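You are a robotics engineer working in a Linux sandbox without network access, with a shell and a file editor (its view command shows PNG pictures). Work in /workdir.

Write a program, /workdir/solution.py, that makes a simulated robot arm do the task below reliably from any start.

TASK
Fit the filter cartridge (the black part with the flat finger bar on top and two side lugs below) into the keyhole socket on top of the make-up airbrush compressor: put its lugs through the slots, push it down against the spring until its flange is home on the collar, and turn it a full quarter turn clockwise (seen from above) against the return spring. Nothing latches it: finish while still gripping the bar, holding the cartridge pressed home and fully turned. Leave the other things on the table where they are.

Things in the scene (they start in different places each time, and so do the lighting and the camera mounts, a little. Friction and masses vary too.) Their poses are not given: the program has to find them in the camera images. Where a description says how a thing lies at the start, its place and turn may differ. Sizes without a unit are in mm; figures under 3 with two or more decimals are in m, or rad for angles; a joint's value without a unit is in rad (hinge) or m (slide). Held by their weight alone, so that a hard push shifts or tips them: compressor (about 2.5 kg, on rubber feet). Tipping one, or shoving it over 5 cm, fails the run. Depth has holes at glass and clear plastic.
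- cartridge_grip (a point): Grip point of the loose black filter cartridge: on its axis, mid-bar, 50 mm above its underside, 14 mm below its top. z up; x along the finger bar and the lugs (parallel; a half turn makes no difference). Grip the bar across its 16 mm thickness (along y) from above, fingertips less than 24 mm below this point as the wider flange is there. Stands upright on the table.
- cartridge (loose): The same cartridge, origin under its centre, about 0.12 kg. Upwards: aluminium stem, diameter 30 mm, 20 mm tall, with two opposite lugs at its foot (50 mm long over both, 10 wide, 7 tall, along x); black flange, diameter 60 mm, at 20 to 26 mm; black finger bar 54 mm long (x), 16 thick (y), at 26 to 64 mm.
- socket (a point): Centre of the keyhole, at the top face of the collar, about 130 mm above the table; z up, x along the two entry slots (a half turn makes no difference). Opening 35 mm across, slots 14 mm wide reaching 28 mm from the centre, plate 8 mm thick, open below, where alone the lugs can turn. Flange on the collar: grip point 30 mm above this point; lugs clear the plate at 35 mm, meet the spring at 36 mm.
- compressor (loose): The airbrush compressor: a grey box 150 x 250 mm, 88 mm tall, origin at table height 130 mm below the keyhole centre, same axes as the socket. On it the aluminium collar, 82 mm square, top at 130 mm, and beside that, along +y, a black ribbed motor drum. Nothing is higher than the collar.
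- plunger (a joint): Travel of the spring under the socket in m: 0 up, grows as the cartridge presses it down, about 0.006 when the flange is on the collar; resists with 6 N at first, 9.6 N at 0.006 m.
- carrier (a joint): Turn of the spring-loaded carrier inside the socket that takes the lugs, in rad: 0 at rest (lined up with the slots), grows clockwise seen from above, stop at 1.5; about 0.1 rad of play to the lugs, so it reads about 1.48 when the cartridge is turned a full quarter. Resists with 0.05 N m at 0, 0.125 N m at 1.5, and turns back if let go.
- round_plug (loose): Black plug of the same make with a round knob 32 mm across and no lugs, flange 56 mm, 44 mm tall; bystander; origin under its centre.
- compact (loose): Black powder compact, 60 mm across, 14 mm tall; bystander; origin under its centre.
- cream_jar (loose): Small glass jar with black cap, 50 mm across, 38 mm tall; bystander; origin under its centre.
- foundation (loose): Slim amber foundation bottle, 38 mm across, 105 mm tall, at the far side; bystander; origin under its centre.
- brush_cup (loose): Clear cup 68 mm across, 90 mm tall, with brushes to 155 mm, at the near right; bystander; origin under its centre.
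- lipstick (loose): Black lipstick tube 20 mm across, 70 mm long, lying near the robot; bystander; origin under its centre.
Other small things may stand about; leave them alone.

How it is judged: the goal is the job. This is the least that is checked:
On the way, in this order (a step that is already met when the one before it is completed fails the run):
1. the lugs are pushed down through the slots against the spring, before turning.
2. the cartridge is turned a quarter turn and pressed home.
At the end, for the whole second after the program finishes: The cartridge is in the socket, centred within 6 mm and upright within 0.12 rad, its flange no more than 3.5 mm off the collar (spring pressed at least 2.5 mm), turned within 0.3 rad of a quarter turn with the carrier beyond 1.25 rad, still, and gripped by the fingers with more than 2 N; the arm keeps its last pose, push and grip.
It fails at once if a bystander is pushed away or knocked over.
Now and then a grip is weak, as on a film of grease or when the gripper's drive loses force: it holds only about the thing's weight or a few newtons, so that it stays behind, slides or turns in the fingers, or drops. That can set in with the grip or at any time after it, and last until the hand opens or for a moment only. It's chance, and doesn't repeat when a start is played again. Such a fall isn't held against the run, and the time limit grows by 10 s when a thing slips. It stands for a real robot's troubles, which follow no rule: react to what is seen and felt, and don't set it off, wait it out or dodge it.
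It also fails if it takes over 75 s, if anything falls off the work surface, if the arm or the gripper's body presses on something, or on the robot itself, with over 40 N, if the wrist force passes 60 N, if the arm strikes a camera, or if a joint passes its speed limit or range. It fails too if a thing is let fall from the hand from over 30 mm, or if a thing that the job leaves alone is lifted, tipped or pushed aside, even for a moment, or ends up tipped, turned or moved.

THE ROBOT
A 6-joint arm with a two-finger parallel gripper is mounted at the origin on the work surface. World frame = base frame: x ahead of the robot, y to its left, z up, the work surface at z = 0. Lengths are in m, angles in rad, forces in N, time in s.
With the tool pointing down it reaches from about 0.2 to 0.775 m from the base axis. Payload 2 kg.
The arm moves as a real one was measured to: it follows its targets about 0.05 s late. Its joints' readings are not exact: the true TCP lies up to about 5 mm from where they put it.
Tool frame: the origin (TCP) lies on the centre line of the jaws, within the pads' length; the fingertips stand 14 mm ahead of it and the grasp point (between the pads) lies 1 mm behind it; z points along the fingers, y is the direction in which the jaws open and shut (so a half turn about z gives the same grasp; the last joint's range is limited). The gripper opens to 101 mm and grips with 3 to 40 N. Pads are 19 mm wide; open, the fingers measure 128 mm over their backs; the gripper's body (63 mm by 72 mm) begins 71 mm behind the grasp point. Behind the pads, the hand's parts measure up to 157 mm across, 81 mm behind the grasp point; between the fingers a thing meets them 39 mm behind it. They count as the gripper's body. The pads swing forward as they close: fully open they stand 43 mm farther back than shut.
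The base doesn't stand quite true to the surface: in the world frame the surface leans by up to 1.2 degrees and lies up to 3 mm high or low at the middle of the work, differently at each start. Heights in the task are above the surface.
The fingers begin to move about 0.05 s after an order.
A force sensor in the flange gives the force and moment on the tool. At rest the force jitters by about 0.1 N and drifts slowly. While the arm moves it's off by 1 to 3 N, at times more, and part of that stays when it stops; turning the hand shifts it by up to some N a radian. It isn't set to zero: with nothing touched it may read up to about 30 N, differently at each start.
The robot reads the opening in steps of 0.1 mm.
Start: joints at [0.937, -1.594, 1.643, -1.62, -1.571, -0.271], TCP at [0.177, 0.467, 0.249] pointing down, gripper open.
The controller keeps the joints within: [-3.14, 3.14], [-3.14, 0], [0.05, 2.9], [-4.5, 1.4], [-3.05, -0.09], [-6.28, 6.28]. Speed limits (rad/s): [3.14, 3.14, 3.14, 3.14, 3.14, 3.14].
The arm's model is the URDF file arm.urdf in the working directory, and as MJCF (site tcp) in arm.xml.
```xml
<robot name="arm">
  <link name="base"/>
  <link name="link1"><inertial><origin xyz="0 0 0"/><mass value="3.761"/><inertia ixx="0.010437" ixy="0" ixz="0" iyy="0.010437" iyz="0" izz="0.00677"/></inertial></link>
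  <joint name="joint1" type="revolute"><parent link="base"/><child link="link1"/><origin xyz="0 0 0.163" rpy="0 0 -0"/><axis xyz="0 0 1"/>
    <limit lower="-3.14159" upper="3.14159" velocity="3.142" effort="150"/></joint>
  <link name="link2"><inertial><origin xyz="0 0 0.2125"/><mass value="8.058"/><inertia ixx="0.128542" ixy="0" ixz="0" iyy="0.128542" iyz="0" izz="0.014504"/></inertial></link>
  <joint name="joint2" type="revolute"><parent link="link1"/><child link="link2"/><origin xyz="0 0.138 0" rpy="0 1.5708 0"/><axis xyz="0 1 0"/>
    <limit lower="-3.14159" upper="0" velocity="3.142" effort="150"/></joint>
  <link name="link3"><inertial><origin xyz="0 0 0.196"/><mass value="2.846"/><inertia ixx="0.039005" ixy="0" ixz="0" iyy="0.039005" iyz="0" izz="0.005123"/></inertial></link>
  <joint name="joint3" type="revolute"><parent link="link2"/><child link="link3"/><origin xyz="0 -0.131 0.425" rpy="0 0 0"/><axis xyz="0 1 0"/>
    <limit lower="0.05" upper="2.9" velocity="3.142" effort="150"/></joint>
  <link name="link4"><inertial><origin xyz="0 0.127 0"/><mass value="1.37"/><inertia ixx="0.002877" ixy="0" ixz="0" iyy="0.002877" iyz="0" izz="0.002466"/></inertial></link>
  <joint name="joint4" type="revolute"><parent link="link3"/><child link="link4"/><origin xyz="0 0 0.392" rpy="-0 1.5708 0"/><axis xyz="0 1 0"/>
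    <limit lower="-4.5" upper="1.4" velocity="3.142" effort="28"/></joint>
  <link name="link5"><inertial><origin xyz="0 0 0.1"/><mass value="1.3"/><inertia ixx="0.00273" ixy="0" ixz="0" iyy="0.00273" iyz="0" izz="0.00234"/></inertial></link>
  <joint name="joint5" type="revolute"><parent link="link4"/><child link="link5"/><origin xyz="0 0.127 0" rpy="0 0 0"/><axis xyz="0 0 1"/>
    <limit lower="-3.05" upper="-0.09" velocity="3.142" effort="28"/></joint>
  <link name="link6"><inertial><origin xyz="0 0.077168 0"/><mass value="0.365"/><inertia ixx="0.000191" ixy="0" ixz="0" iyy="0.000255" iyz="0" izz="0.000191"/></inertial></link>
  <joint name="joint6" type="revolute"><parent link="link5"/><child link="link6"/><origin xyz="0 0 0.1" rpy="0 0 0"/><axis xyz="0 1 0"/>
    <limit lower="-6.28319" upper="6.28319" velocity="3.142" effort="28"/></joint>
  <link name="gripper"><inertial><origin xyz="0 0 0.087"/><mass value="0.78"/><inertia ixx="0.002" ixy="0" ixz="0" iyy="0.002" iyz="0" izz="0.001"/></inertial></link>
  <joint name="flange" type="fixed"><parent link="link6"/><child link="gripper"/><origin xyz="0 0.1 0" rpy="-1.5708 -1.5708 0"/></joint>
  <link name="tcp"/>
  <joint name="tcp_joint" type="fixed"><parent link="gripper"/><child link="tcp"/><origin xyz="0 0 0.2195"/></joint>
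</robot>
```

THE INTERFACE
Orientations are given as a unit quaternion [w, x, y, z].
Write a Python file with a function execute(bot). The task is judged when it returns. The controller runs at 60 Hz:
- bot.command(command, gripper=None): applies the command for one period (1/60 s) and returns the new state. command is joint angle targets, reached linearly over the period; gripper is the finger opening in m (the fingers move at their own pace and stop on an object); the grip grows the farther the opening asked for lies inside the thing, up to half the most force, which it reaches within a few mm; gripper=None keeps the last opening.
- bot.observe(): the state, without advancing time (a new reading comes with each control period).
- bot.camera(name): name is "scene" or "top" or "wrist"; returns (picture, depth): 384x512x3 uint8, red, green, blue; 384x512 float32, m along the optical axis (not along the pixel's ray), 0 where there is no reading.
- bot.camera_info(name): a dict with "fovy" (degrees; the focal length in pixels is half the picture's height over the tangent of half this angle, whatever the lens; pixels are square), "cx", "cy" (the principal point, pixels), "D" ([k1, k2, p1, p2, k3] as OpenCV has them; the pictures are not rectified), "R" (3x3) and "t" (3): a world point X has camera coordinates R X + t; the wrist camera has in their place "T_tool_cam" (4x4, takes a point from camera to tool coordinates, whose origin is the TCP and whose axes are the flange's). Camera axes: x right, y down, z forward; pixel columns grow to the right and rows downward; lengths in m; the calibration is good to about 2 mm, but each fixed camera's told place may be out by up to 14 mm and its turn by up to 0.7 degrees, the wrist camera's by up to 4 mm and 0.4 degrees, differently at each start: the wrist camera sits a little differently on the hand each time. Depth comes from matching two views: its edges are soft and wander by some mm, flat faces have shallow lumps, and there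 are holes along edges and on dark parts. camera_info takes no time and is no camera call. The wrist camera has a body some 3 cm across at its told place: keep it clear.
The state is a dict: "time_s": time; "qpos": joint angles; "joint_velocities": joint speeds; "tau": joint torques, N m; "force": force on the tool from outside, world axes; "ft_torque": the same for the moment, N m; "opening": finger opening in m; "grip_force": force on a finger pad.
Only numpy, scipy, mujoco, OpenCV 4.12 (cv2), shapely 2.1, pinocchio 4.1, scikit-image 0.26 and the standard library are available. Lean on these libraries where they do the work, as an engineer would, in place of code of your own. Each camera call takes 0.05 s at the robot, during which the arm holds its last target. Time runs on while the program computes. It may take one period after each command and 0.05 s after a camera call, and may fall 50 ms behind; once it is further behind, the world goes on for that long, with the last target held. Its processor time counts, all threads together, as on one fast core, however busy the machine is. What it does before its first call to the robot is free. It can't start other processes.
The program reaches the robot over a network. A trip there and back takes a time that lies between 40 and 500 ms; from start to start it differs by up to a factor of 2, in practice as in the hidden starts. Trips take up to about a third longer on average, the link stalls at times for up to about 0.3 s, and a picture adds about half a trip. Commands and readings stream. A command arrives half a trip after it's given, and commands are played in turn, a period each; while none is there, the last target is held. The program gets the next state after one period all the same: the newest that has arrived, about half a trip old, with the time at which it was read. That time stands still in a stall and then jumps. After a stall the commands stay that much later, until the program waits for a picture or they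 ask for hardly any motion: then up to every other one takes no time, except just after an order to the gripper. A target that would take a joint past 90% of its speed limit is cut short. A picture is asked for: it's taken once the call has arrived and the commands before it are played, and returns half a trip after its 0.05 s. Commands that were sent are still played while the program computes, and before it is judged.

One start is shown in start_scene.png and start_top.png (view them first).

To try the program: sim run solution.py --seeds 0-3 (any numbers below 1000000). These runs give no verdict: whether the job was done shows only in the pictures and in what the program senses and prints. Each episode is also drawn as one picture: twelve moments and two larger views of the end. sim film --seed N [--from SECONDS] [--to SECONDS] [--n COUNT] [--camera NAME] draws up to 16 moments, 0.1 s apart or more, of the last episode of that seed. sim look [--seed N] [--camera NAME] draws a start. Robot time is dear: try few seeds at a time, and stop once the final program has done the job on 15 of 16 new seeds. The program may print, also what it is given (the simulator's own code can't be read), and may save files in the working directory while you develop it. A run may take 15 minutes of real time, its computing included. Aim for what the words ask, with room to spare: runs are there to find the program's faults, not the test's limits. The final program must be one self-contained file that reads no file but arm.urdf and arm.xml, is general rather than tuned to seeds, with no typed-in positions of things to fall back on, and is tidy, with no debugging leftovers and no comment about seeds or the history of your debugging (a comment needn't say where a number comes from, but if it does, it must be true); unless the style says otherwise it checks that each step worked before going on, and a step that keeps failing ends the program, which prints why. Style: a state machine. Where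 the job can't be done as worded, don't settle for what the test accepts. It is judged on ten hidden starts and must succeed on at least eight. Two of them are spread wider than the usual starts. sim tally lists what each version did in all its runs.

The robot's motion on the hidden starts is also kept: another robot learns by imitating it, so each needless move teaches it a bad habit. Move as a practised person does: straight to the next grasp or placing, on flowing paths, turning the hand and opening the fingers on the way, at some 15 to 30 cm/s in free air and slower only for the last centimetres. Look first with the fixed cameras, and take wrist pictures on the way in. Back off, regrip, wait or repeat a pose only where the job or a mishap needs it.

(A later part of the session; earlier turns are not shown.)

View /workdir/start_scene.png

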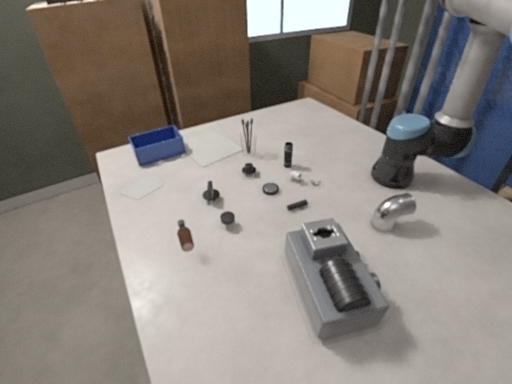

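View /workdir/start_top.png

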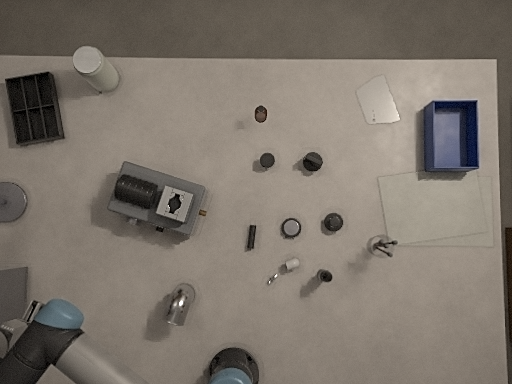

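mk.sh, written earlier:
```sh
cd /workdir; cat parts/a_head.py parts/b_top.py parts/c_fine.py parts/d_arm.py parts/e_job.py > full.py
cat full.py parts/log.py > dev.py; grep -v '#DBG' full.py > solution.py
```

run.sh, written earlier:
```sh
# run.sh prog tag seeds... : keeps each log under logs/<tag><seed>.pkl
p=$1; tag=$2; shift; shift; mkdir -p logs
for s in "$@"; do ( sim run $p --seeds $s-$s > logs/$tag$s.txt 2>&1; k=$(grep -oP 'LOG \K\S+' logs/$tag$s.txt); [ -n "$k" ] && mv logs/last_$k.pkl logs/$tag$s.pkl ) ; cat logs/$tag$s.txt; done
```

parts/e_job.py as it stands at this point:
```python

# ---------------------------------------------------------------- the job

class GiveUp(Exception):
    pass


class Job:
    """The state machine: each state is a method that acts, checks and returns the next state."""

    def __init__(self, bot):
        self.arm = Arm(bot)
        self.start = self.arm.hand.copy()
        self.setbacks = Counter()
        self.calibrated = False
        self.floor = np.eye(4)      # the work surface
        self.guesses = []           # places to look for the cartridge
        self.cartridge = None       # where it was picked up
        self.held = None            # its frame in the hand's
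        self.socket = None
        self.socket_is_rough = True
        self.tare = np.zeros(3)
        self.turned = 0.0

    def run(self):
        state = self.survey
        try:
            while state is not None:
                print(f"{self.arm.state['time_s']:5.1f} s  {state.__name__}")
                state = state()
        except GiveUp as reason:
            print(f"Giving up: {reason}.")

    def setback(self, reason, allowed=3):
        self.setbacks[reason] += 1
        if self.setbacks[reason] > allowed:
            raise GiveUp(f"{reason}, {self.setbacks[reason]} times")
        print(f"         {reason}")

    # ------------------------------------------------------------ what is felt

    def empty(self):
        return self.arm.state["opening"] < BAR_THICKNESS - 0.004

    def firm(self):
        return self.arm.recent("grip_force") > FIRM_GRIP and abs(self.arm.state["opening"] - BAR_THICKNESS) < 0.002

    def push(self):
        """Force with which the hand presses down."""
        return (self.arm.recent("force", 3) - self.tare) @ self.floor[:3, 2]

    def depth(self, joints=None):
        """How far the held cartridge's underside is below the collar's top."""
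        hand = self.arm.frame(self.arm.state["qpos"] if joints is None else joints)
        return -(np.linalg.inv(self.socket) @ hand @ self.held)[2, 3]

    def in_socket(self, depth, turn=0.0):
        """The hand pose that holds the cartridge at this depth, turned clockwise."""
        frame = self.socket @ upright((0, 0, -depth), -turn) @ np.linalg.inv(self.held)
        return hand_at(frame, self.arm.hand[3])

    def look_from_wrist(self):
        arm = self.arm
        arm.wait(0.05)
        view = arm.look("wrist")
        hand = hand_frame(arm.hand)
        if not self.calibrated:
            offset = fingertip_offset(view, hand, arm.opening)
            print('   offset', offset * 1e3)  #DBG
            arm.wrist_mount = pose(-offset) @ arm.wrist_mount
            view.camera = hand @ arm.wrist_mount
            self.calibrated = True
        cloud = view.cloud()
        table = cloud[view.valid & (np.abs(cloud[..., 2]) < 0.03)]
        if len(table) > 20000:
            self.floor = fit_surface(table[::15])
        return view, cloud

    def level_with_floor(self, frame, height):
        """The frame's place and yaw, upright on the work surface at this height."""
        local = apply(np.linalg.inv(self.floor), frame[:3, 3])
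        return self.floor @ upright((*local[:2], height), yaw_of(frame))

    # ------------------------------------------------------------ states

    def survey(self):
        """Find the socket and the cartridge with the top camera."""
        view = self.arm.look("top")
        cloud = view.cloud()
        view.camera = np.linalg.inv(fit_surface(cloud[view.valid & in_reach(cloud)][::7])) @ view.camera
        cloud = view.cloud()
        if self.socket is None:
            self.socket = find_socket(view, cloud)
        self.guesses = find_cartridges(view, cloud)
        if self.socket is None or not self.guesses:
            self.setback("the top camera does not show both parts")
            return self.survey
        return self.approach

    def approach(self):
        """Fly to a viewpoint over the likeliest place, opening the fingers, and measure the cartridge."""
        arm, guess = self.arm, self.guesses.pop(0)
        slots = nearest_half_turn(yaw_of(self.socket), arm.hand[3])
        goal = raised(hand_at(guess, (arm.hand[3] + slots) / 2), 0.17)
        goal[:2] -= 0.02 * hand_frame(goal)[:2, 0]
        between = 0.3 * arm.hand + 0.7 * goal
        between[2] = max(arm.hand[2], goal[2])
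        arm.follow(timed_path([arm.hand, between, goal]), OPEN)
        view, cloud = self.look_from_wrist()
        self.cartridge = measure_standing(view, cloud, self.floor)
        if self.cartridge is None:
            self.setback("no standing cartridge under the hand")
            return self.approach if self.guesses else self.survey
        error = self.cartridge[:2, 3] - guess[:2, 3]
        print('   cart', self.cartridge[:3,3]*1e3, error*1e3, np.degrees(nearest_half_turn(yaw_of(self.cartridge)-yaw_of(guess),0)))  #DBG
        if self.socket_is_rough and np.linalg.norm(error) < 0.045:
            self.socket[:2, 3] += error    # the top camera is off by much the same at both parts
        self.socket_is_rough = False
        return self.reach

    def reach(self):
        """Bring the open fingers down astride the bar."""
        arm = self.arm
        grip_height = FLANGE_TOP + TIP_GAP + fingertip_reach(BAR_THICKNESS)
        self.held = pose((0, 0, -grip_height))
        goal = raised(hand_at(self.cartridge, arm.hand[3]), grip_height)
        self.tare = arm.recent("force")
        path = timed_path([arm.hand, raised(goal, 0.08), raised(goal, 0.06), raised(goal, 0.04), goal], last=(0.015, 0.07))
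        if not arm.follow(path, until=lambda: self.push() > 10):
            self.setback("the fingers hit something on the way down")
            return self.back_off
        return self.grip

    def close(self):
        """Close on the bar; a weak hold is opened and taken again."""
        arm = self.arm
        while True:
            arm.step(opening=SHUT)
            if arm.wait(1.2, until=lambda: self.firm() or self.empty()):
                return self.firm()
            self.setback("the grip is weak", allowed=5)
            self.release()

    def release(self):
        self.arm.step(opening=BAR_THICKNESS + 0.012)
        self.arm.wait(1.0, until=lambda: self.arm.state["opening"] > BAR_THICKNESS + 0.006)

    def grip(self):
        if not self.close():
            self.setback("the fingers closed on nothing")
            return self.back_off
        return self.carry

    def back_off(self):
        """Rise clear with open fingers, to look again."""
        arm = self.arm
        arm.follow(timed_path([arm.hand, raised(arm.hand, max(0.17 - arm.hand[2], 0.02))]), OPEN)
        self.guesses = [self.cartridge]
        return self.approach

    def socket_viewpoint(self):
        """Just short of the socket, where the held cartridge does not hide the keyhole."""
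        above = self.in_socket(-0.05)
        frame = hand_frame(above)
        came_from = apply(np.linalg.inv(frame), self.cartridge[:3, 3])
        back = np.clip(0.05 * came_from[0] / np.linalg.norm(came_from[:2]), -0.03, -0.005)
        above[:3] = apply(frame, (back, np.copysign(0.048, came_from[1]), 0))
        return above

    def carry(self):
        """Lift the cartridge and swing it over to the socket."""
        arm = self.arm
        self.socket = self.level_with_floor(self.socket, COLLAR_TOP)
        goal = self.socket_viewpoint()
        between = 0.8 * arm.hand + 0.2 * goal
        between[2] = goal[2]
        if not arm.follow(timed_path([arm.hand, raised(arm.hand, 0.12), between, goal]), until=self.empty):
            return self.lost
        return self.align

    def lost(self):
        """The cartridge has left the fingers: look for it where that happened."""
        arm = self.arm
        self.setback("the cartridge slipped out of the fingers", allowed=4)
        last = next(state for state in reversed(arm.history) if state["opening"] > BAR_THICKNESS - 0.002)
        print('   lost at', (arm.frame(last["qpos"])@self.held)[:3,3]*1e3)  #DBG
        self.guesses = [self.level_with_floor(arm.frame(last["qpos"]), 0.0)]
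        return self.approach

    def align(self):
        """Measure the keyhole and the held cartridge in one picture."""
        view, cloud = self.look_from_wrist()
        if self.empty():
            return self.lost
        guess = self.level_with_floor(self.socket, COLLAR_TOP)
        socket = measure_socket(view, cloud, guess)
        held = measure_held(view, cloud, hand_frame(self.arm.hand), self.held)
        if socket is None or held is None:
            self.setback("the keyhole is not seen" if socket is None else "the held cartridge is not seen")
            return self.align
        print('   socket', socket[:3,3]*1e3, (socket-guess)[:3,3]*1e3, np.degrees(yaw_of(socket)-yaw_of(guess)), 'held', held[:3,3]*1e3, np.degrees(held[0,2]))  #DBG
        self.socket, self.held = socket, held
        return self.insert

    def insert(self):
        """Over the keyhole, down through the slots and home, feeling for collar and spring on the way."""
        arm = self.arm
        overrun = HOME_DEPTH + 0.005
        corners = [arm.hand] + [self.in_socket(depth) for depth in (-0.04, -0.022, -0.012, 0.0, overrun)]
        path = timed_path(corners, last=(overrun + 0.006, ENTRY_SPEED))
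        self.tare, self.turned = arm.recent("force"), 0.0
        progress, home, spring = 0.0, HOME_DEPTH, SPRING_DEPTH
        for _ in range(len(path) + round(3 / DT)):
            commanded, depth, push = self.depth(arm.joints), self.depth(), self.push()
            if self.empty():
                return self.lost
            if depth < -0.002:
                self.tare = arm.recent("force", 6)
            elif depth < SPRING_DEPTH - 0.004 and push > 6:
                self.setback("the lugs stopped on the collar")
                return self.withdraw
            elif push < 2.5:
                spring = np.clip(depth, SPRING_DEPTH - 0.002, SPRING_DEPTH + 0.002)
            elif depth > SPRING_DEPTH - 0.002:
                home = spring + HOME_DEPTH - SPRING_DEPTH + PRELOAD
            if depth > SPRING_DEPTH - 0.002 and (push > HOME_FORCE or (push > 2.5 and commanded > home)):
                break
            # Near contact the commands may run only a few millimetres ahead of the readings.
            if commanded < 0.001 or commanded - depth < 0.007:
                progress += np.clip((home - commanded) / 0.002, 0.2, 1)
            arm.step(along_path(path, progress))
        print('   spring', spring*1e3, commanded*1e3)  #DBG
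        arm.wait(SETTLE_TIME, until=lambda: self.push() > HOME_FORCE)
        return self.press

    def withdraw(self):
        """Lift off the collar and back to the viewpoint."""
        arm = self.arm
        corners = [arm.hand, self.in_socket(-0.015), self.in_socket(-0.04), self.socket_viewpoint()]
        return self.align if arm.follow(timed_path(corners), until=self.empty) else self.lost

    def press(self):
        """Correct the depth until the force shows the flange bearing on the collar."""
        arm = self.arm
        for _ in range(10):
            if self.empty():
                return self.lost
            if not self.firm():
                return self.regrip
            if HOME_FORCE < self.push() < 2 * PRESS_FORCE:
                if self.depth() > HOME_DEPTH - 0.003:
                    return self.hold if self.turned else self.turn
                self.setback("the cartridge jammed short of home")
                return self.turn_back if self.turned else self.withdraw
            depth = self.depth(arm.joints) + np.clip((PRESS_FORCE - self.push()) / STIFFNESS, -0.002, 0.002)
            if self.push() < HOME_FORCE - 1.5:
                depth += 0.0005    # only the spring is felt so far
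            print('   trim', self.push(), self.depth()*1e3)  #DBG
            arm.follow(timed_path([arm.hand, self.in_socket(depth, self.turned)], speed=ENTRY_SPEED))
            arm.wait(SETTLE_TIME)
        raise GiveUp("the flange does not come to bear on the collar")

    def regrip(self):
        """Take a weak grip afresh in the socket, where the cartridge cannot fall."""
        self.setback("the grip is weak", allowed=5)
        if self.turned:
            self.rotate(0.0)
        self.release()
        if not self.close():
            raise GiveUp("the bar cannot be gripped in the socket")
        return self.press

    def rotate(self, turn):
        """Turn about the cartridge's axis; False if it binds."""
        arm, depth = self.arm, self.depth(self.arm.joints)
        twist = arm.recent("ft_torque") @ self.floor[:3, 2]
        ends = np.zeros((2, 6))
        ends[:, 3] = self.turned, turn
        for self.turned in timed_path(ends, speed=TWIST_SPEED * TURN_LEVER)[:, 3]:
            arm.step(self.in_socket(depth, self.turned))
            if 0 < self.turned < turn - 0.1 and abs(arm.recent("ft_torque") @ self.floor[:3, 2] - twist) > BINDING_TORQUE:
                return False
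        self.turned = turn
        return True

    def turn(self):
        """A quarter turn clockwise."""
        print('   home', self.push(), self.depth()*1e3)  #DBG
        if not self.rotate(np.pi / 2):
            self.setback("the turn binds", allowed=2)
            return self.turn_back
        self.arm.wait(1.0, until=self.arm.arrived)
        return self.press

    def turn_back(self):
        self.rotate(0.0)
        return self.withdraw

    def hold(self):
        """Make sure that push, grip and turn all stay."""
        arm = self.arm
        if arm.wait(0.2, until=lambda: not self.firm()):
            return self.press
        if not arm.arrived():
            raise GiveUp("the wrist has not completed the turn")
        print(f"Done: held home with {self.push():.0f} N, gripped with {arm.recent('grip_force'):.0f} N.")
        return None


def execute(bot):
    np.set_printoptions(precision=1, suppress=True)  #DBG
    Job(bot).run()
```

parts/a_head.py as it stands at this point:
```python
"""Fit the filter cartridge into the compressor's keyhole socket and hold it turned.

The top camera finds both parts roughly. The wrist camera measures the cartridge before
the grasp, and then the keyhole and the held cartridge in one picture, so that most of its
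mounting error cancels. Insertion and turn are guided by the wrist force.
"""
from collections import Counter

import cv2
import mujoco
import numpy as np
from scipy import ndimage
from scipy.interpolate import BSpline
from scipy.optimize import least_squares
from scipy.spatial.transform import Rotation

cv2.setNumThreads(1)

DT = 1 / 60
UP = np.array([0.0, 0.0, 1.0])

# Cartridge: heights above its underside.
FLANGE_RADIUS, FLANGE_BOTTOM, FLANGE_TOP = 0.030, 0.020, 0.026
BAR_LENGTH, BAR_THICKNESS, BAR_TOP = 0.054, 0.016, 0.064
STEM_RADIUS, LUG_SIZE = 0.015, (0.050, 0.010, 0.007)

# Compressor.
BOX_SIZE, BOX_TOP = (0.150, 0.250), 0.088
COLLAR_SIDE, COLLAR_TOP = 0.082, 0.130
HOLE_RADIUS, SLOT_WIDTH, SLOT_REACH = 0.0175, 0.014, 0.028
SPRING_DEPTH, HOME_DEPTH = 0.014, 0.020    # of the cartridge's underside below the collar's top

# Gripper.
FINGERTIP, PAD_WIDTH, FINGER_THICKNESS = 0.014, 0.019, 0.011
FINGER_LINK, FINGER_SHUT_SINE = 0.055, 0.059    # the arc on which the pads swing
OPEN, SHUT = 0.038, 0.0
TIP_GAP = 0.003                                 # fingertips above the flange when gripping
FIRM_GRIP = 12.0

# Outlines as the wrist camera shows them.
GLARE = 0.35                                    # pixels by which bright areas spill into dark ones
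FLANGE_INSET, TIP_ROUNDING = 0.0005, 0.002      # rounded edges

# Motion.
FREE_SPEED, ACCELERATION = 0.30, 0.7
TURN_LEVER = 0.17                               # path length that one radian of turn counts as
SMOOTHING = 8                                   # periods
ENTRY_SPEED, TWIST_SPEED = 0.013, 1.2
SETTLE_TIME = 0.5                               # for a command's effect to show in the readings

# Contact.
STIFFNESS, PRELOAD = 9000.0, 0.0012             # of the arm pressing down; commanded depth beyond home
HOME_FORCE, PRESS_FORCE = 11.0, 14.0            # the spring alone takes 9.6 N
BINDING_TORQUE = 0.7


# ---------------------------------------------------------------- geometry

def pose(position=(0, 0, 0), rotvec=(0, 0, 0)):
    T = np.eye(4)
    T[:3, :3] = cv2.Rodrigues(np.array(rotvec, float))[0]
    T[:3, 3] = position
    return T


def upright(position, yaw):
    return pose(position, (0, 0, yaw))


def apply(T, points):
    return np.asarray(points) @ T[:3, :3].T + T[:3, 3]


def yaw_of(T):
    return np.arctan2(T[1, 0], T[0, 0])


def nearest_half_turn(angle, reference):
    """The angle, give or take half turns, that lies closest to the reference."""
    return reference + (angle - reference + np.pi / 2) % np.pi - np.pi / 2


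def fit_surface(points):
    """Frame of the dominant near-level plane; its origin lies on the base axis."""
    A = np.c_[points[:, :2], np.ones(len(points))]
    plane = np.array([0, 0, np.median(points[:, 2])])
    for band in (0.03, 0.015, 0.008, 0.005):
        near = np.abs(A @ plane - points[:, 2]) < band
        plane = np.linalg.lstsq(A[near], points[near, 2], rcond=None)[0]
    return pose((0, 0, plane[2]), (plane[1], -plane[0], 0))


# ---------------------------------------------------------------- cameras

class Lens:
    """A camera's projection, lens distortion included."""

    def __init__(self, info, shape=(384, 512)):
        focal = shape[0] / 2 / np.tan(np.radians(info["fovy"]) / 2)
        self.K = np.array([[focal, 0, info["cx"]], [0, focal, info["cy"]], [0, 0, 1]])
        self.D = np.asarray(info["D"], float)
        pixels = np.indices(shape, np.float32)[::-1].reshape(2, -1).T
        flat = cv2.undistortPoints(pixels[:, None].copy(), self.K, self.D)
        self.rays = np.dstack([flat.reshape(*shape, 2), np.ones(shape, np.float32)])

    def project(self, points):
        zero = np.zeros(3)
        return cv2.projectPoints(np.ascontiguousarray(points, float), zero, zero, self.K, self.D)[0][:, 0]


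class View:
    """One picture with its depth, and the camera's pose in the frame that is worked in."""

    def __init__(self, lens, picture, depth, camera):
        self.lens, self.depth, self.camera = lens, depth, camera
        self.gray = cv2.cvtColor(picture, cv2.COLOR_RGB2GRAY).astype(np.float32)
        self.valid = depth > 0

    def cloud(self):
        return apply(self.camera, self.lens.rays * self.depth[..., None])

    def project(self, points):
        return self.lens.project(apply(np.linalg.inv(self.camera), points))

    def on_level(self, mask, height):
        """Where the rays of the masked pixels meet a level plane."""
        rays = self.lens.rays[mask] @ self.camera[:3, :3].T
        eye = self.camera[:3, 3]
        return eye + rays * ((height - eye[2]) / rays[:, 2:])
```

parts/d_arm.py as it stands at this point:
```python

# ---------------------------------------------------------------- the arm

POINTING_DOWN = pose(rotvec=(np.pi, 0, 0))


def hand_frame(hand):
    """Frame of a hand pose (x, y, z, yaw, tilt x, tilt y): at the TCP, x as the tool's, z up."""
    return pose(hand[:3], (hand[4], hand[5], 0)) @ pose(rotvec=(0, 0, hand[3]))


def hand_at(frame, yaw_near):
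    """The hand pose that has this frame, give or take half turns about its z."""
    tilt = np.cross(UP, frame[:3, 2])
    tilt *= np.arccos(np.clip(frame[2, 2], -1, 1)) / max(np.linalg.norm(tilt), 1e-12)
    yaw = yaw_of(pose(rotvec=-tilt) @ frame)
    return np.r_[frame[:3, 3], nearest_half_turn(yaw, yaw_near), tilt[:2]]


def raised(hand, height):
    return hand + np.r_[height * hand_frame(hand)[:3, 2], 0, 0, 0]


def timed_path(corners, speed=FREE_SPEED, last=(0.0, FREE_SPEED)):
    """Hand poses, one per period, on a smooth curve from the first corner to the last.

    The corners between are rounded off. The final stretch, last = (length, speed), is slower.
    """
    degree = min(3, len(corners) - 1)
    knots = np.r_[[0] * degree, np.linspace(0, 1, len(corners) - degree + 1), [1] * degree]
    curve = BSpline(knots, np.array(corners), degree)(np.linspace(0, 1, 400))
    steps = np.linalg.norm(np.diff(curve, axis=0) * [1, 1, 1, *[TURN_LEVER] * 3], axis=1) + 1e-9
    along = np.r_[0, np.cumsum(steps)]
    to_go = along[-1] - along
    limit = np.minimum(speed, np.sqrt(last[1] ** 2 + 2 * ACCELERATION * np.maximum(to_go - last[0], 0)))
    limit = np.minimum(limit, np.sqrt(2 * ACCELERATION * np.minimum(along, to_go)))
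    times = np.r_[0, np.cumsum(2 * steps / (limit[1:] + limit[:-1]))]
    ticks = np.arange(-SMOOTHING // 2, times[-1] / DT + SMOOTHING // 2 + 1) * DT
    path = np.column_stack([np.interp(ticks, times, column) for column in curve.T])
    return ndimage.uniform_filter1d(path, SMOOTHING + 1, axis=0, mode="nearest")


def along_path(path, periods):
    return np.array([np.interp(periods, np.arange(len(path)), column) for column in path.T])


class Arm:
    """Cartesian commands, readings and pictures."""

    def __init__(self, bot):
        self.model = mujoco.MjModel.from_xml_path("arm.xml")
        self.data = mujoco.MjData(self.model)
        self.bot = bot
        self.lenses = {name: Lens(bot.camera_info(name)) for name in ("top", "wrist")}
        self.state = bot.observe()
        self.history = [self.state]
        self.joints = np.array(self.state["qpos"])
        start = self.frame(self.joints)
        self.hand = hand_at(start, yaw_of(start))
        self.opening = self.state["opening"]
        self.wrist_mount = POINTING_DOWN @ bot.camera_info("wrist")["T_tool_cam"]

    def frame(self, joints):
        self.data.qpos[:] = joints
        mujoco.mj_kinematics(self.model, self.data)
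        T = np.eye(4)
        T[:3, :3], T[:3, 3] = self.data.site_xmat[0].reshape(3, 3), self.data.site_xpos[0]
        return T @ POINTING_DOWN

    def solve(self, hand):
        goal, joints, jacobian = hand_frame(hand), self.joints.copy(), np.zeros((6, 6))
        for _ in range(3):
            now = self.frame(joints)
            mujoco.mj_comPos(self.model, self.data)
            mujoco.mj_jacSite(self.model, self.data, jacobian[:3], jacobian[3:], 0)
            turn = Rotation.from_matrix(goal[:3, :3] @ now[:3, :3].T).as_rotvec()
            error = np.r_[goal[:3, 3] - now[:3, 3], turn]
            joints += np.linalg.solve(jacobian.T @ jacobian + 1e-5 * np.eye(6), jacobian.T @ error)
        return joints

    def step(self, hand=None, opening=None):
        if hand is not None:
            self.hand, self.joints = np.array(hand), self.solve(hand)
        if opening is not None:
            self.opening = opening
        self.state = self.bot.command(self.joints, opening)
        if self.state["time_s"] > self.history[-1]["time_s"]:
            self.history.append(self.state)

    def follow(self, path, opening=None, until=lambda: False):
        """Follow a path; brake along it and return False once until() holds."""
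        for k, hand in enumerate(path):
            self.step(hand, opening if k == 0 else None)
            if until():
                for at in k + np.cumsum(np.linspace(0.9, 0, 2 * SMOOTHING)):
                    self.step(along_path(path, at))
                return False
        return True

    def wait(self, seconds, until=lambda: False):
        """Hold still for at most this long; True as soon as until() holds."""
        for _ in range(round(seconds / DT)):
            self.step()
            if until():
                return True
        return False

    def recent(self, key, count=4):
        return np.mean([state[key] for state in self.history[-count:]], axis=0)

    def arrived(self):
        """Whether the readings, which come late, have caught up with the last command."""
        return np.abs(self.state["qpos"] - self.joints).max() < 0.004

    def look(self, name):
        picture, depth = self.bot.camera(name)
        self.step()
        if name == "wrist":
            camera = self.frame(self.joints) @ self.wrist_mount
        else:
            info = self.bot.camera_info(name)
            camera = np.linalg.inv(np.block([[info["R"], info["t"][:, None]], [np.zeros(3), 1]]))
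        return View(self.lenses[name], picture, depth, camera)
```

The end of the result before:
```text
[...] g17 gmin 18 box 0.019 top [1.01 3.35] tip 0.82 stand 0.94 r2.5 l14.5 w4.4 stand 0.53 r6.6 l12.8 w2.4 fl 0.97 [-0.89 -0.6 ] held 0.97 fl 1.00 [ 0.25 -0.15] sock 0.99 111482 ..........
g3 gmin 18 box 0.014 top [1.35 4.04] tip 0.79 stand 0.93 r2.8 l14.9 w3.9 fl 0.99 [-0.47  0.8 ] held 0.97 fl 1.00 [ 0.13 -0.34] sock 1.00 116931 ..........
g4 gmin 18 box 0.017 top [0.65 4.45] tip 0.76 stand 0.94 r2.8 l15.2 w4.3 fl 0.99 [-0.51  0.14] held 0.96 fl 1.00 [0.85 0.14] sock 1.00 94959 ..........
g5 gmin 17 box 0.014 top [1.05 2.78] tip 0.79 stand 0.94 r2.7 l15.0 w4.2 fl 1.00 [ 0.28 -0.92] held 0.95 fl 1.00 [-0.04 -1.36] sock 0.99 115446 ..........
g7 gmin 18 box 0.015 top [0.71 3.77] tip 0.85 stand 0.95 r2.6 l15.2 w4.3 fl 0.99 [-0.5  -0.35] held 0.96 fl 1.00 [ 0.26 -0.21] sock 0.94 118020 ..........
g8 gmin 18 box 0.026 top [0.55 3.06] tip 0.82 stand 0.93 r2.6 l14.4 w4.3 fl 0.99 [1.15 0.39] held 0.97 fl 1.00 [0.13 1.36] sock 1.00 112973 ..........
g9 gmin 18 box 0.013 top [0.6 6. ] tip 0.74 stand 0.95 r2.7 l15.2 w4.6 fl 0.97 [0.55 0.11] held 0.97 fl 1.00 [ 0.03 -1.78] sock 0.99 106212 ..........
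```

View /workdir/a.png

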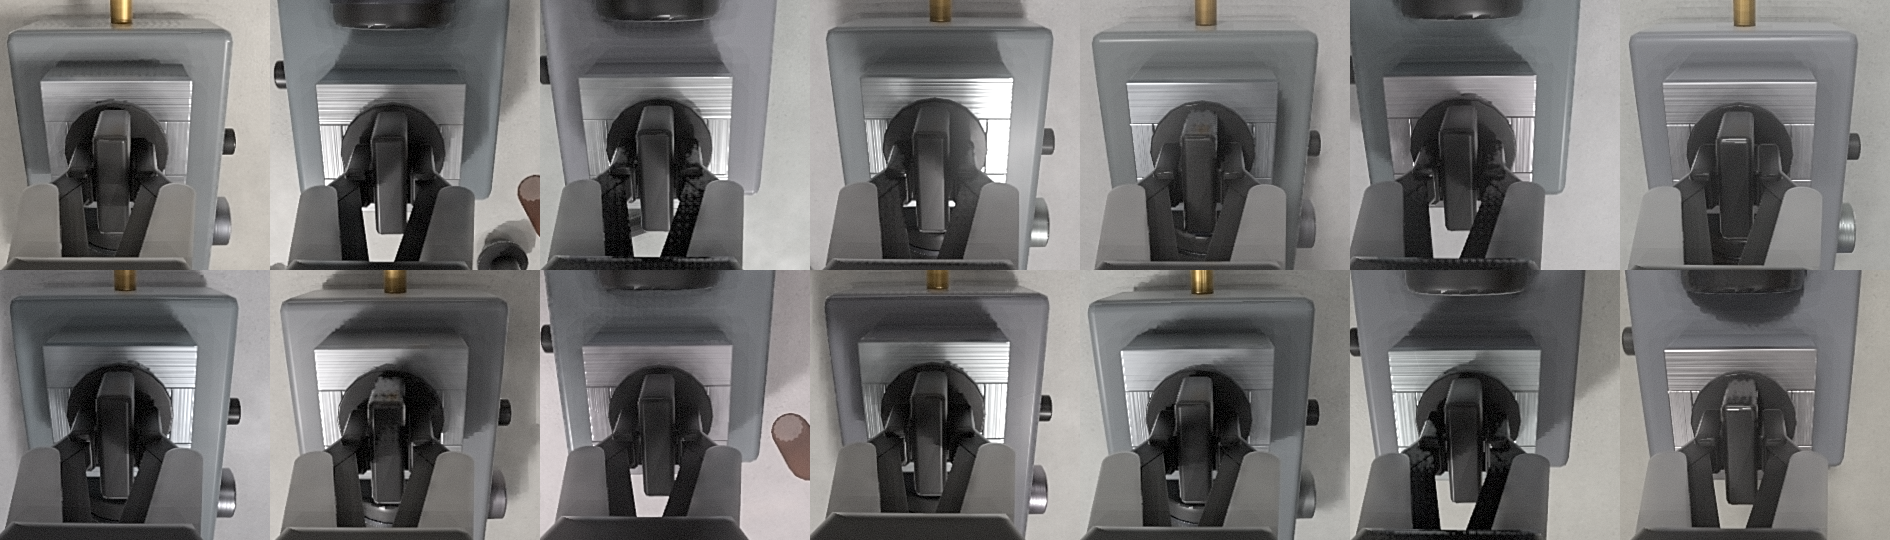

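```bash
cd /workdir; cat > parts/e_job.py <<'E'

# ---------------------------------------------------------------- the job

class GiveUp(Exception):
    """A step keeps failing."""


class Job:
    """The state machine: each state is a method that acts, checks and returns the next state.

    Usual course: survey, approach, reach, grip, carry, align, insert, press, turn, press, hold.
    After mishaps: stand_aside, back_off, lost, withdraw, regrip.
    """

    def __init__(self, bot):
        self.arm = Arm(bot)
        self.start = self.arm.hand.copy()
        self.setbacks = Counter()
        self.calibrated = False     # whether the wrist camera's mount has been corrected
        self.floor = np.eye(4)      # the work surface
        self.guesses = []           # places where the cartridge is yet to be looked for
        self.top_sightings = []     # the same as the top camera first gave them
        self.cartridge = None       # where it stands to be picked up
        self.held = None            # its frame in the hand's
        self.socket = None
        self.tare = np.zeros(3)
        self.turned = 0.0

    def run(self):
        state = self.survey
        try:
            while state is not None:
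                print(f"{self.arm.state['time_s']:5.1f} s  {state.__name__}")
                state = state()
        except GiveUp as reason:
            print(f"Giving up: {reason}.")

    def setback(self, reason, allowed=3):
        self.setbacks[reason] += 1
        if self.setbacks[reason] > allowed:
            raise GiveUp(f"{reason} ({self.setbacks[reason]} times)")
        print(f"         {reason}")

    # ------------------------------------------------------------ what is felt and seen

    def empty(self):
        return self.arm.state["opening"] < BAR_THICKNESS - 0.004

    def firm(self):
        return self.arm.recent("grip_force") > FIRM_GRIP and abs(self.arm.state["opening"] - BAR_THICKNESS) < 0.002

    def push(self):
        """Force with which the hand presses down."""
        return (self.arm.recent("force", 3) - self.tare) @ self.floor[:3, 2]

    def twist(self):
        return self.arm.recent("ft_torque") @ self.floor[:3, 2]

    def depth(self, joints=None):
        """How far the held cartridge's underside is below the collar's top, by default as last read."""
        hand = self.arm.frame(self.arm.state["qpos"] if joints is None else joints)
        return -(np.linalg.inv(self.socket) @ hand @ self.held)[2, 3]

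    def look_from_wrist(self):
        """A wrist picture and its cloud; it also updates the work surface."""
        arm = self.arm
        arm.wait(0.05)
        view = arm.look("wrist")
        if not self.calibrated:
            hand = hand_frame(arm.hand)
            arm.wrist_mount = pose(-fingertip_offset(view, hand, arm.opening)) @ arm.wrist_mount
            view.camera = hand @ arm.wrist_mount
            self.calibrated = True
        cloud = view.cloud()
        table = cloud[view.valid & (np.abs(cloud[..., 2]) < 0.03)]
        if len(table) > 20000:
            self.floor = fit_surface(table[::15])
        return view, cloud

    # ------------------------------------------------------------ poses and small actions

    def on_floor(self, frame, height):
        """The frame's place and yaw, upright on the work surface at this height."""
        local = apply(np.linalg.inv(self.floor), frame[:3, 3])
        return self.floor @ upright((*local[:2], height), yaw_of(frame))

    def in_socket(self, depth, turn=0.0):
        """The hand pose that holds the cartridge at this depth, turned clockwise."""
        frame = self.socket @ upright((0, 0, -depth), -turn) @ np.linalg.inv(self.held)
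        return hand_at(frame, self.arm.hand[3] + self.turned - turn)

    def socket_viewpoint(self, wider=0.0):
        """Just short of the socket, where the held cartridge does not hide the keyhole."""
        hand = self.in_socket(-0.05 - wider)
        frame = hand_frame(hand)
        x, y, _ = apply(np.linalg.inv(frame), self.cartridge[:3, 3])
        back = np.clip(0.05 * np.cos(np.arctan2(y, x)), -0.03, -0.005)
        hand[:3] = apply(frame, (back - wider, np.copysign(0.048, y), 0))
        return hand

    def look_height(self, place):
        """Height of the TCP for viewing a place; higher where the compressor may be underneath."""
        by_socket = np.linalg.norm(place[:2] - self.socket[:2, 3]) < 0.13
        return LOOK_HEIGHT + (0.7 * COLLAR_TOP if by_socket else 0.0)

    def close(self):
        """Close on the bar, and open and close again while the hold is weak; False if nothing is there."""
        while True:
            self.arm.step(opening=SHUT)
            if self.arm.wait(1.3, until=lambda: self.firm() or self.empty()):
                return self.firm()
            self.release()

    def release(self):
        """Let go of a weak hold."""
        self.setback("the grip is weak", allowed=5)
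        self.arm.step(opening=OPEN - 0.004)
        self.arm.wait(1.3, until=lambda: self.arm.state["opening"] > OPEN - 0.008)

    def rotate(self, turn, until=lambda: False):
        """Turn about the cartridge's axis at the present depth; False if stopped by until()."""
        arm = self.arm
        depth, yaw = self.depth(arm.joints), arm.hand[3]
        ends = np.zeros((2, 6))
        ends[:, 3] = self.turned, turn
        angles = timed_path(ends, speed=TWIST_SPEED * TURN_LEVER)[:, 3]
        done = arm.follow(np.array([self.in_socket(depth, angle) for angle in angles]), until=until)
        self.turned = turn if done else self.turned + yaw - arm.hand[3]
        return done

    # ------------------------------------------------------------ states: the usual course

    def survey(self):
        """Find the socket and the cartridge with the top camera."""
        view = self.arm.look("top")
        cloud = view.cloud()
        view.camera = np.linalg.inv(fit_surface(cloud[view.valid & in_reach(cloud)][::7])) @ view.camera
        cloud = view.cloud()
        self.guesses = find_cartridges(view, cloud)[:2]
        if self.socket is None:
            self.socket = find_socket(view, cloud)
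        if self.socket is None:
            self.setback("the top camera shows no compressor")
            return self.survey
        if not self.guesses:
            self.setback("the top camera shows no cartridge standing upright")
            return self.survey
        if self.cartridge is None:
            self.top_sightings = [guess[:2, 3] for guess in self.guesses]
        return self.approach

    def approach(self):
        """Fly to a viewpoint over the likeliest place, setting the fingers, and measure the cartridge."""
        arm, guess = self.arm, self.guesses.pop(0)
        slots = nearest_half_turn(yaw_of(self.socket), arm.hand[3])
        goal = hand_at(guess, (arm.hand[3] + slots) / 2)
        goal[:2] -= 0.02 * hand_frame(goal)[:2, 0]    # keeps the cartridge clear of the fingertips in the picture
        goal[2] = self.look_height(goal)
        between = 0.3 * arm.hand + 0.7 * goal
        between[2] = max(arm.hand[2], goal[2])
        arm.follow(timed_path([arm.hand, between, goal]), OPEN)

        view, cloud = self.look_from_wrist()
        levels = (0.0, COLLAR_TOP - SPRING_DEPTH / 2, BOX_TOP)
        found = (measure_standing(view, cloud, self.floor @ pose((0, 0, level))) for level in levels)
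        cartridge = next((frame for frame in found if frame is not None), None)
        if cartridge is None:
            self.setback("the wrist camera shows no cartridge standing upright", allowed=2)
            return self.approach if self.guesses else self.stand_aside
        if self.cartridge is None:
            # The top camera is off by much the same at the cartridge and at the socket.
            error = min((cartridge[:2, 3] - place for place in self.top_sightings), key=np.linalg.norm)
            if np.linalg.norm(error) < 0.045:
                self.socket[:2, 3] += error
        print('   cart', cartridge[:3,3]*1e3)  #DBG
        self.cartridge = cartridge
        return self.reach

    def reach(self):
        """Bring the open fingers down astride the bar."""
        arm = self.arm
        grip_height = FLANGE_TOP + TIP_GAP + fingertip_reach(BAR_THICKNESS)
        self.held = pose((0, 0, -grip_height))
        self.tare = arm.recent("force")
        goal = raised(hand_at(self.cartridge, arm.hand[3]), grip_height)
        corners = [arm.hand] + [raised(goal, height) for height in (0.08, 0.06, 0.04, 0.0)]
        if not arm.follow(timed_path(corners, last=(0.015, 0.07)), until=lambda: self.push() > 10):
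            self.setback("the fingers hit something on the way down")
            return self.back_off
        return self.grip

    def grip(self):
        """Take a firm hold of the bar."""
        if not self.close():
            self.setback("the fingers closed on nothing")
            return self.back_off
        return self.carry

    def carry(self):
        """Lift the cartridge and swing it over to the socket."""
        arm = self.arm
        self.socket = self.on_floor(self.socket, COLLAR_TOP)
        goal = self.socket_viewpoint()
        lifted = raised(arm.hand, np.clip(goal[2] - arm.hand[2], 0.05, 0.12))
        between = 0.8 * arm.hand + 0.2 * goal
        between[2] = goal[2]
        return self.align if arm.follow(timed_path([arm.hand, lifted, between, goal]), until=self.empty) else self.lost

    def align(self):
        """Measure the keyhole and the held cartridge in one picture."""
        arm = self.arm
        view, cloud = self.look_from_wrist()
        if self.empty():
            return self.lost
        socket = measure_socket(view, cloud, self.on_floor(self.socket, COLLAR_TOP))
        held = measure_held(view, cloud, hand_frame(arm.hand), self.held)
        if socket is None or held is None:
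            self.setback("the keyhole is not seen" if socket is None else "the held cartridge is not seen")
            arm.follow(timed_path([arm.hand, self.socket_viewpoint(wider=0.025)]))
            return self.align
        print('   socket', socket[:3,3]*1e3, 'held', held[:3,3]*1e3, np.degrees(held[0,2]))  #DBG
        self.socket, self.held = socket, held
        return self.insert

    def insert(self):
        """Over the keyhole, down through the slots and home, feeling for collar and spring on the way."""
        arm = self.arm
        overrun = HOME_DEPTH + 0.005
        corners = [arm.hand] + [self.in_socket(depth) for depth in (-0.04, -0.022, -0.012, 0.0, overrun)]
        path = timed_path(corners, last=(overrun + 0.006, ENTRY_SPEED))
        self.tare = arm.recent("force")
        progress, spring, home = 0.0, SPRING_DEPTH, HOME_DEPTH
        for _ in range(len(path) + round(3 / DT)):
            commanded, depth, push = self.depth(arm.joints), self.depth(), self.push()
            if self.empty():
                return self.lost
            if depth < SPRING_DEPTH - 0.004:
                if push > 6:
                    self.setback("the lugs are stopped above the spring")
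                    return self.withdraw
                if -0.005 < depth < -0.002 and abs(push) < 3:
                    self.tare = arm.recent("force", 6)
            elif push < 2.5:
                spring = np.clip(depth, SPRING_DEPTH - 0.002, SPRING_DEPTH + 0.002)
            else:
                home = spring + HOME_DEPTH - SPRING_DEPTH + PRELOAD
                if push > HOME_FORCE or commanded > home:
                    break
            # Near contact the commands may run only a few millimetres ahead of the readings.
            if commanded < 0.001 or commanded - depth < 0.007:
                progress += np.clip((home - commanded) / 0.002, 0.2, 1)
            arm.step(along_path(path, progress))
        arm.wait(SETTLE_TIME, until=lambda: self.push() > HOME_FORCE + 0.5)
        return self.press

    def press(self):
        """Check that the flange bears on the collar, and correct the depth until it does."""
        arm = self.arm
        for _ in range(12):
            if self.empty():
                return self.lost
            if not self.firm():
                return self.regrip
            push = self.push()
            if push > HOME_FORCE and self.depth() < HOME_DEPTH - 0.003:
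                self.setback("the cartridge jams short of home")
                return self.withdraw
            if HOME_FORCE < push < 2 * PRESS_FORCE:
                return self.hold if self.turned else self.turn
            spring_only = push < HOME_FORCE - 1.5
            change = (PRESS_FORCE - push) / STIFFNESS + (0.0005 if spring_only else 0.0)
            print('   trim', push, self.depth()*1e3)  #DBG
            goal = self.in_socket(self.depth(arm.joints) + change, self.turned)
            arm.follow(timed_path([arm.hand, goal], speed=ENTRY_SPEED))
            arm.wait(SETTLE_TIME)
        raise GiveUp("the flange does not come to bear on the collar")

    def turn(self):
        """A quarter turn clockwise; the carrier's stop may be felt at its very end."""
        arm = self.arm
        twist, yaw = self.twist(), arm.hand[3]

        def binds():
            return yaw - arm.hand[3] < np.pi / 2 - 0.1 and abs(self.twist() - twist) > BINDING_TORQUE

        if self.rotate(np.pi / 2, until=lambda: binds() or not self.firm()):
            if not arm.wait(1.5, until=arm.arrived):
                raise GiveUp("the wrist does not complete the turn")
            return self.press
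        if abs(self.twist() - twist) < BINDING_TORQUE:
            return self.regrip
        self.setback("the turn binds", allowed=2)
        return self.withdraw

    def hold(self):
        """Make sure that push and grip stay."""
        arm = self.arm
        if arm.wait(0.25, until=lambda: not self.firm() or self.push() < HOME_FORCE - 1.5):
            self.setback("the hold does not last")
            return self.press
        print(f"Done: turned, held home with {self.push():.0f} N and gripped with {arm.recent('grip_force'):.0f} N.")
        return None

    # ------------------------------------------------------------ states: mishaps

    def stand_aside(self):
        """Get out of the top camera's way."""
        arm = self.arm
        between = 0.7 * arm.hand + 0.3 * self.start
        between[2] = max(arm.hand[2], self.start[2])
        arm.follow(timed_path([arm.hand, between, self.start]))
        return self.survey

    def back_off(self):
        """Rise clear with open fingers, to look again."""
        arm = self.arm
        rise = max(self.look_height(arm.hand) - arm.hand[2], 0.01)
        arm.follow(timed_path([arm.hand, raised(arm.hand, rise)]), OPEN)
        self.guesses = [self.cartridge]
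        return self.approach

    def lost(self):
        """The cartridge has left the fingers: look for it where that happened."""
        arm = self.arm
        self.setback("the cartridge slipped out of the fingers", allowed=4)
        last = next(state for state in reversed(arm.history) if state["opening"] > BAR_THICKNESS - 0.002)
        self.guesses = [self.on_floor(arm.frame(last["qpos"]), 0.0)]
        self.turned = 0.0
        return self.approach

    def withdraw(self):
        """Straight up out of the keyhole and back to the viewpoint."""
        arm = self.arm
        if self.turned:
            self.rotate(0.0)
        corners = [arm.hand, self.in_socket(-0.03), self.in_socket(-0.05), self.socket_viewpoint()]
        return self.align if arm.follow(timed_path(corners), until=self.empty) else self.lost

    def regrip(self):
        """Take a weak grip afresh in the socket, where the cartridge cannot fall or spring round."""
        if self.turned:
            self.rotate(0.0)
        self.release()
        if not self.close():
            raise GiveUp("the bar cannot be gripped in the socket")
        return self.press


def execute(bot):
    np.set_printoptions(precision=1, suppress=True)  #DBG
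    Job(bot).run()
E
python - <<'E'
s=open('parts/a_head.py').read()
s=s.replace("0.038, 0.0","0.035, 0.0").replace("SMOOTHING = 8 ","LOOK_HEIGHT = 0.17\nSMOOTHING = 8 ")
open('parts/a_head.py','w').write(s)
s=open('parts/d_arm.py').read()
s=s.replace("        return joints\n","        return np.clip(joints, *(self.model.jnt_range + [0.02, -0.02]).T)\n")
open('parts/d_arm.py','w').write(s)
E
cat > parts/inject.py <<'E'

# fault injection: weakens the grip from DELAY s after entering state WHEN until the hand opens
_J={}
def _wrap(name):
    f=getattr(Job,name)
    def g(self):
        if name==WHEN and 'k' not in _J:
            _J['k']=len(self.arm.bot.L)+int(DELAY*60)
            if WEAK is None: self.socket=self.socket@pose((0,.005,0))
        return f(self)
    g.__name__=name; setattr(Job,name,g)
_wrap(WHEN)
_c=_Log.command
def _cmd(s,q,gripper=None):
    if WEAK is not None and 'k' in _J and len(s.L)==_J['k']:
        gripper=WEAK; print('   INJECT')
    return _c(s,q,gripper)
_Log.command=_cmd
E
bash mk.sh
inj(){ (cat dev.py; echo "WHEN='$1';DELAY=$2;WEAK=$3"; cat parts/inject.py) > inj.py; echo "=== $*"; bash run.sh inj.py i $4 | grep -v -E 'LOG|1 run|printed'; }
declare -f inj > inj.sh
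inj carry 0.0 0.0165 20; inj turn 0.6 0.0155 21; inj insert 0 None 22; inj insert 2.0 0.0157 23
```

```text
=== carry 0.0 0.0165 20
seed 20: ran (15.15 s, 0.39 s of it while the program computed)
  peaks (forces smoothed over 0.04 s; joint_speed as a share of its limit): {'wrist_N': 4.27, 'joint_speed': 0.3}
      0.0 s  survey
      0.4 s  approach
       cart [ 518.7 -397.2    6.4]
      4.9 s  reach
      6.1 s  grip
      6.7 s  carry
       INJECT
      9.3 s  align
             the held cartridge is not seen
     10.7 s  align
             the held cartridge is not seen
     11.6 s  align
             the held cartridge is not seen
     12.4 s  align
    Giving up: the held cartridge is not seen (4 times).
seed 20 drawn, picture: /workdir/pics/film_32_20.png
=== turn 0.6 0.0155 21
seed 21: ran (22.4 s, 0.16 s of it while the program computed)
  peaks (forces smoothed over 0.04 s; joint_speed as a share of its limit): {'wrist_N': 17.87, 'joint_speed': 0.44}
      0.0 s  survey
      0.3 s  approach
       cart [ 455.2 -385.     8.1]
      4.6 s  reach
      5.8 s  grip
      6.3 s  carry
      8.8 s  align
       socket [611.2 125.9 132. ] held [ -0.2   0.  -41.9] 0.30855044746120636
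      9.3 s  insert
     13.1 s  press
     13.1 s  turn
       INJECT
     14.4 s  regrip
             the grip is weak
     16.8 s  press
       trim 6.550985235569286 21.23801785186681
       trim 7.864087004883913 22.488301766434446
     18.3 s  turn
     20.3 s  press
     20.3 s  hold
    Done: turned, held home with 16 N and gripped with 24 N.
seed 21 drawn, picture: /workdir/pics/film_33_21.png
=== insert 0 None 22
seed 22: ran (19.59 s, 0.28 s of it while the program computed)
  peaks (forces smoothed over 0.04 s; joint_speed as a share of its limit): {'wrist_N': 35.58, 'joint_speed': 0.38}
      0.0 s  survey
      0.2 s  approach
       cart [ 442.6 -222.7    2.7]
      4.0 s  reach
      5.2 s  grip
      5.9 s  carry
      8.2 s  align
       socket [551.  164.7 130.3] held [ -0.4   0.2 -43.2] 0.04715908481752735
      8.8 s  insert
             the lugs are stopped above the spring
     10.7 s  withdraw
     11.6 s  align
       socket [550.8 164.8 130.2] held [  1.3   0.2 -40.2] -0.2110657424555826
     12.1 s  insert
     15.5 s  press
     15.5 s  turn
     17.5 s  press
     17.5 s  hold
    Done: turned, held home with 21 N and gripped with 33 N.
seed 22 drawn, picture: /workdir/pics/film_34_22.png
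=== insert 2.0 0.0157 23
seed 23: ran (19.86 s, 0.23 s of it while the program computed)
  peaks (forces smoothed over 0.04 s; joint_speed as a share of its limit): {'wrist_N': 17.67, 'joint_speed': 0.38}
      0.0 s  survey
      0.3 s  approach
       cart [ 362.5 -306.8    5.7]
      4.3 s  reach
      5.5 s  grip
      6.1 s  carry
      8.7 s  align
       socket [552.5 228.4 132.4] held [ -0.3   0.4 -42.1] 0.5650250648048006
      9.5 s  insert
       INJECT
     13.0 s  press
     13.0 s  regrip
             the grip is weak
     14.0 s  press
       trim 7.508128637635791 20.803245743051605
       trim 8.398094047960349 21.95341631422311
     15.6 s  turn
     17.6 s  press
     17.6 s  hold
    Done: turned, held home with 18 N and gripped with 24 N.
seed 23 drawn, picture: /workdir/pics/film_35_23.png
```

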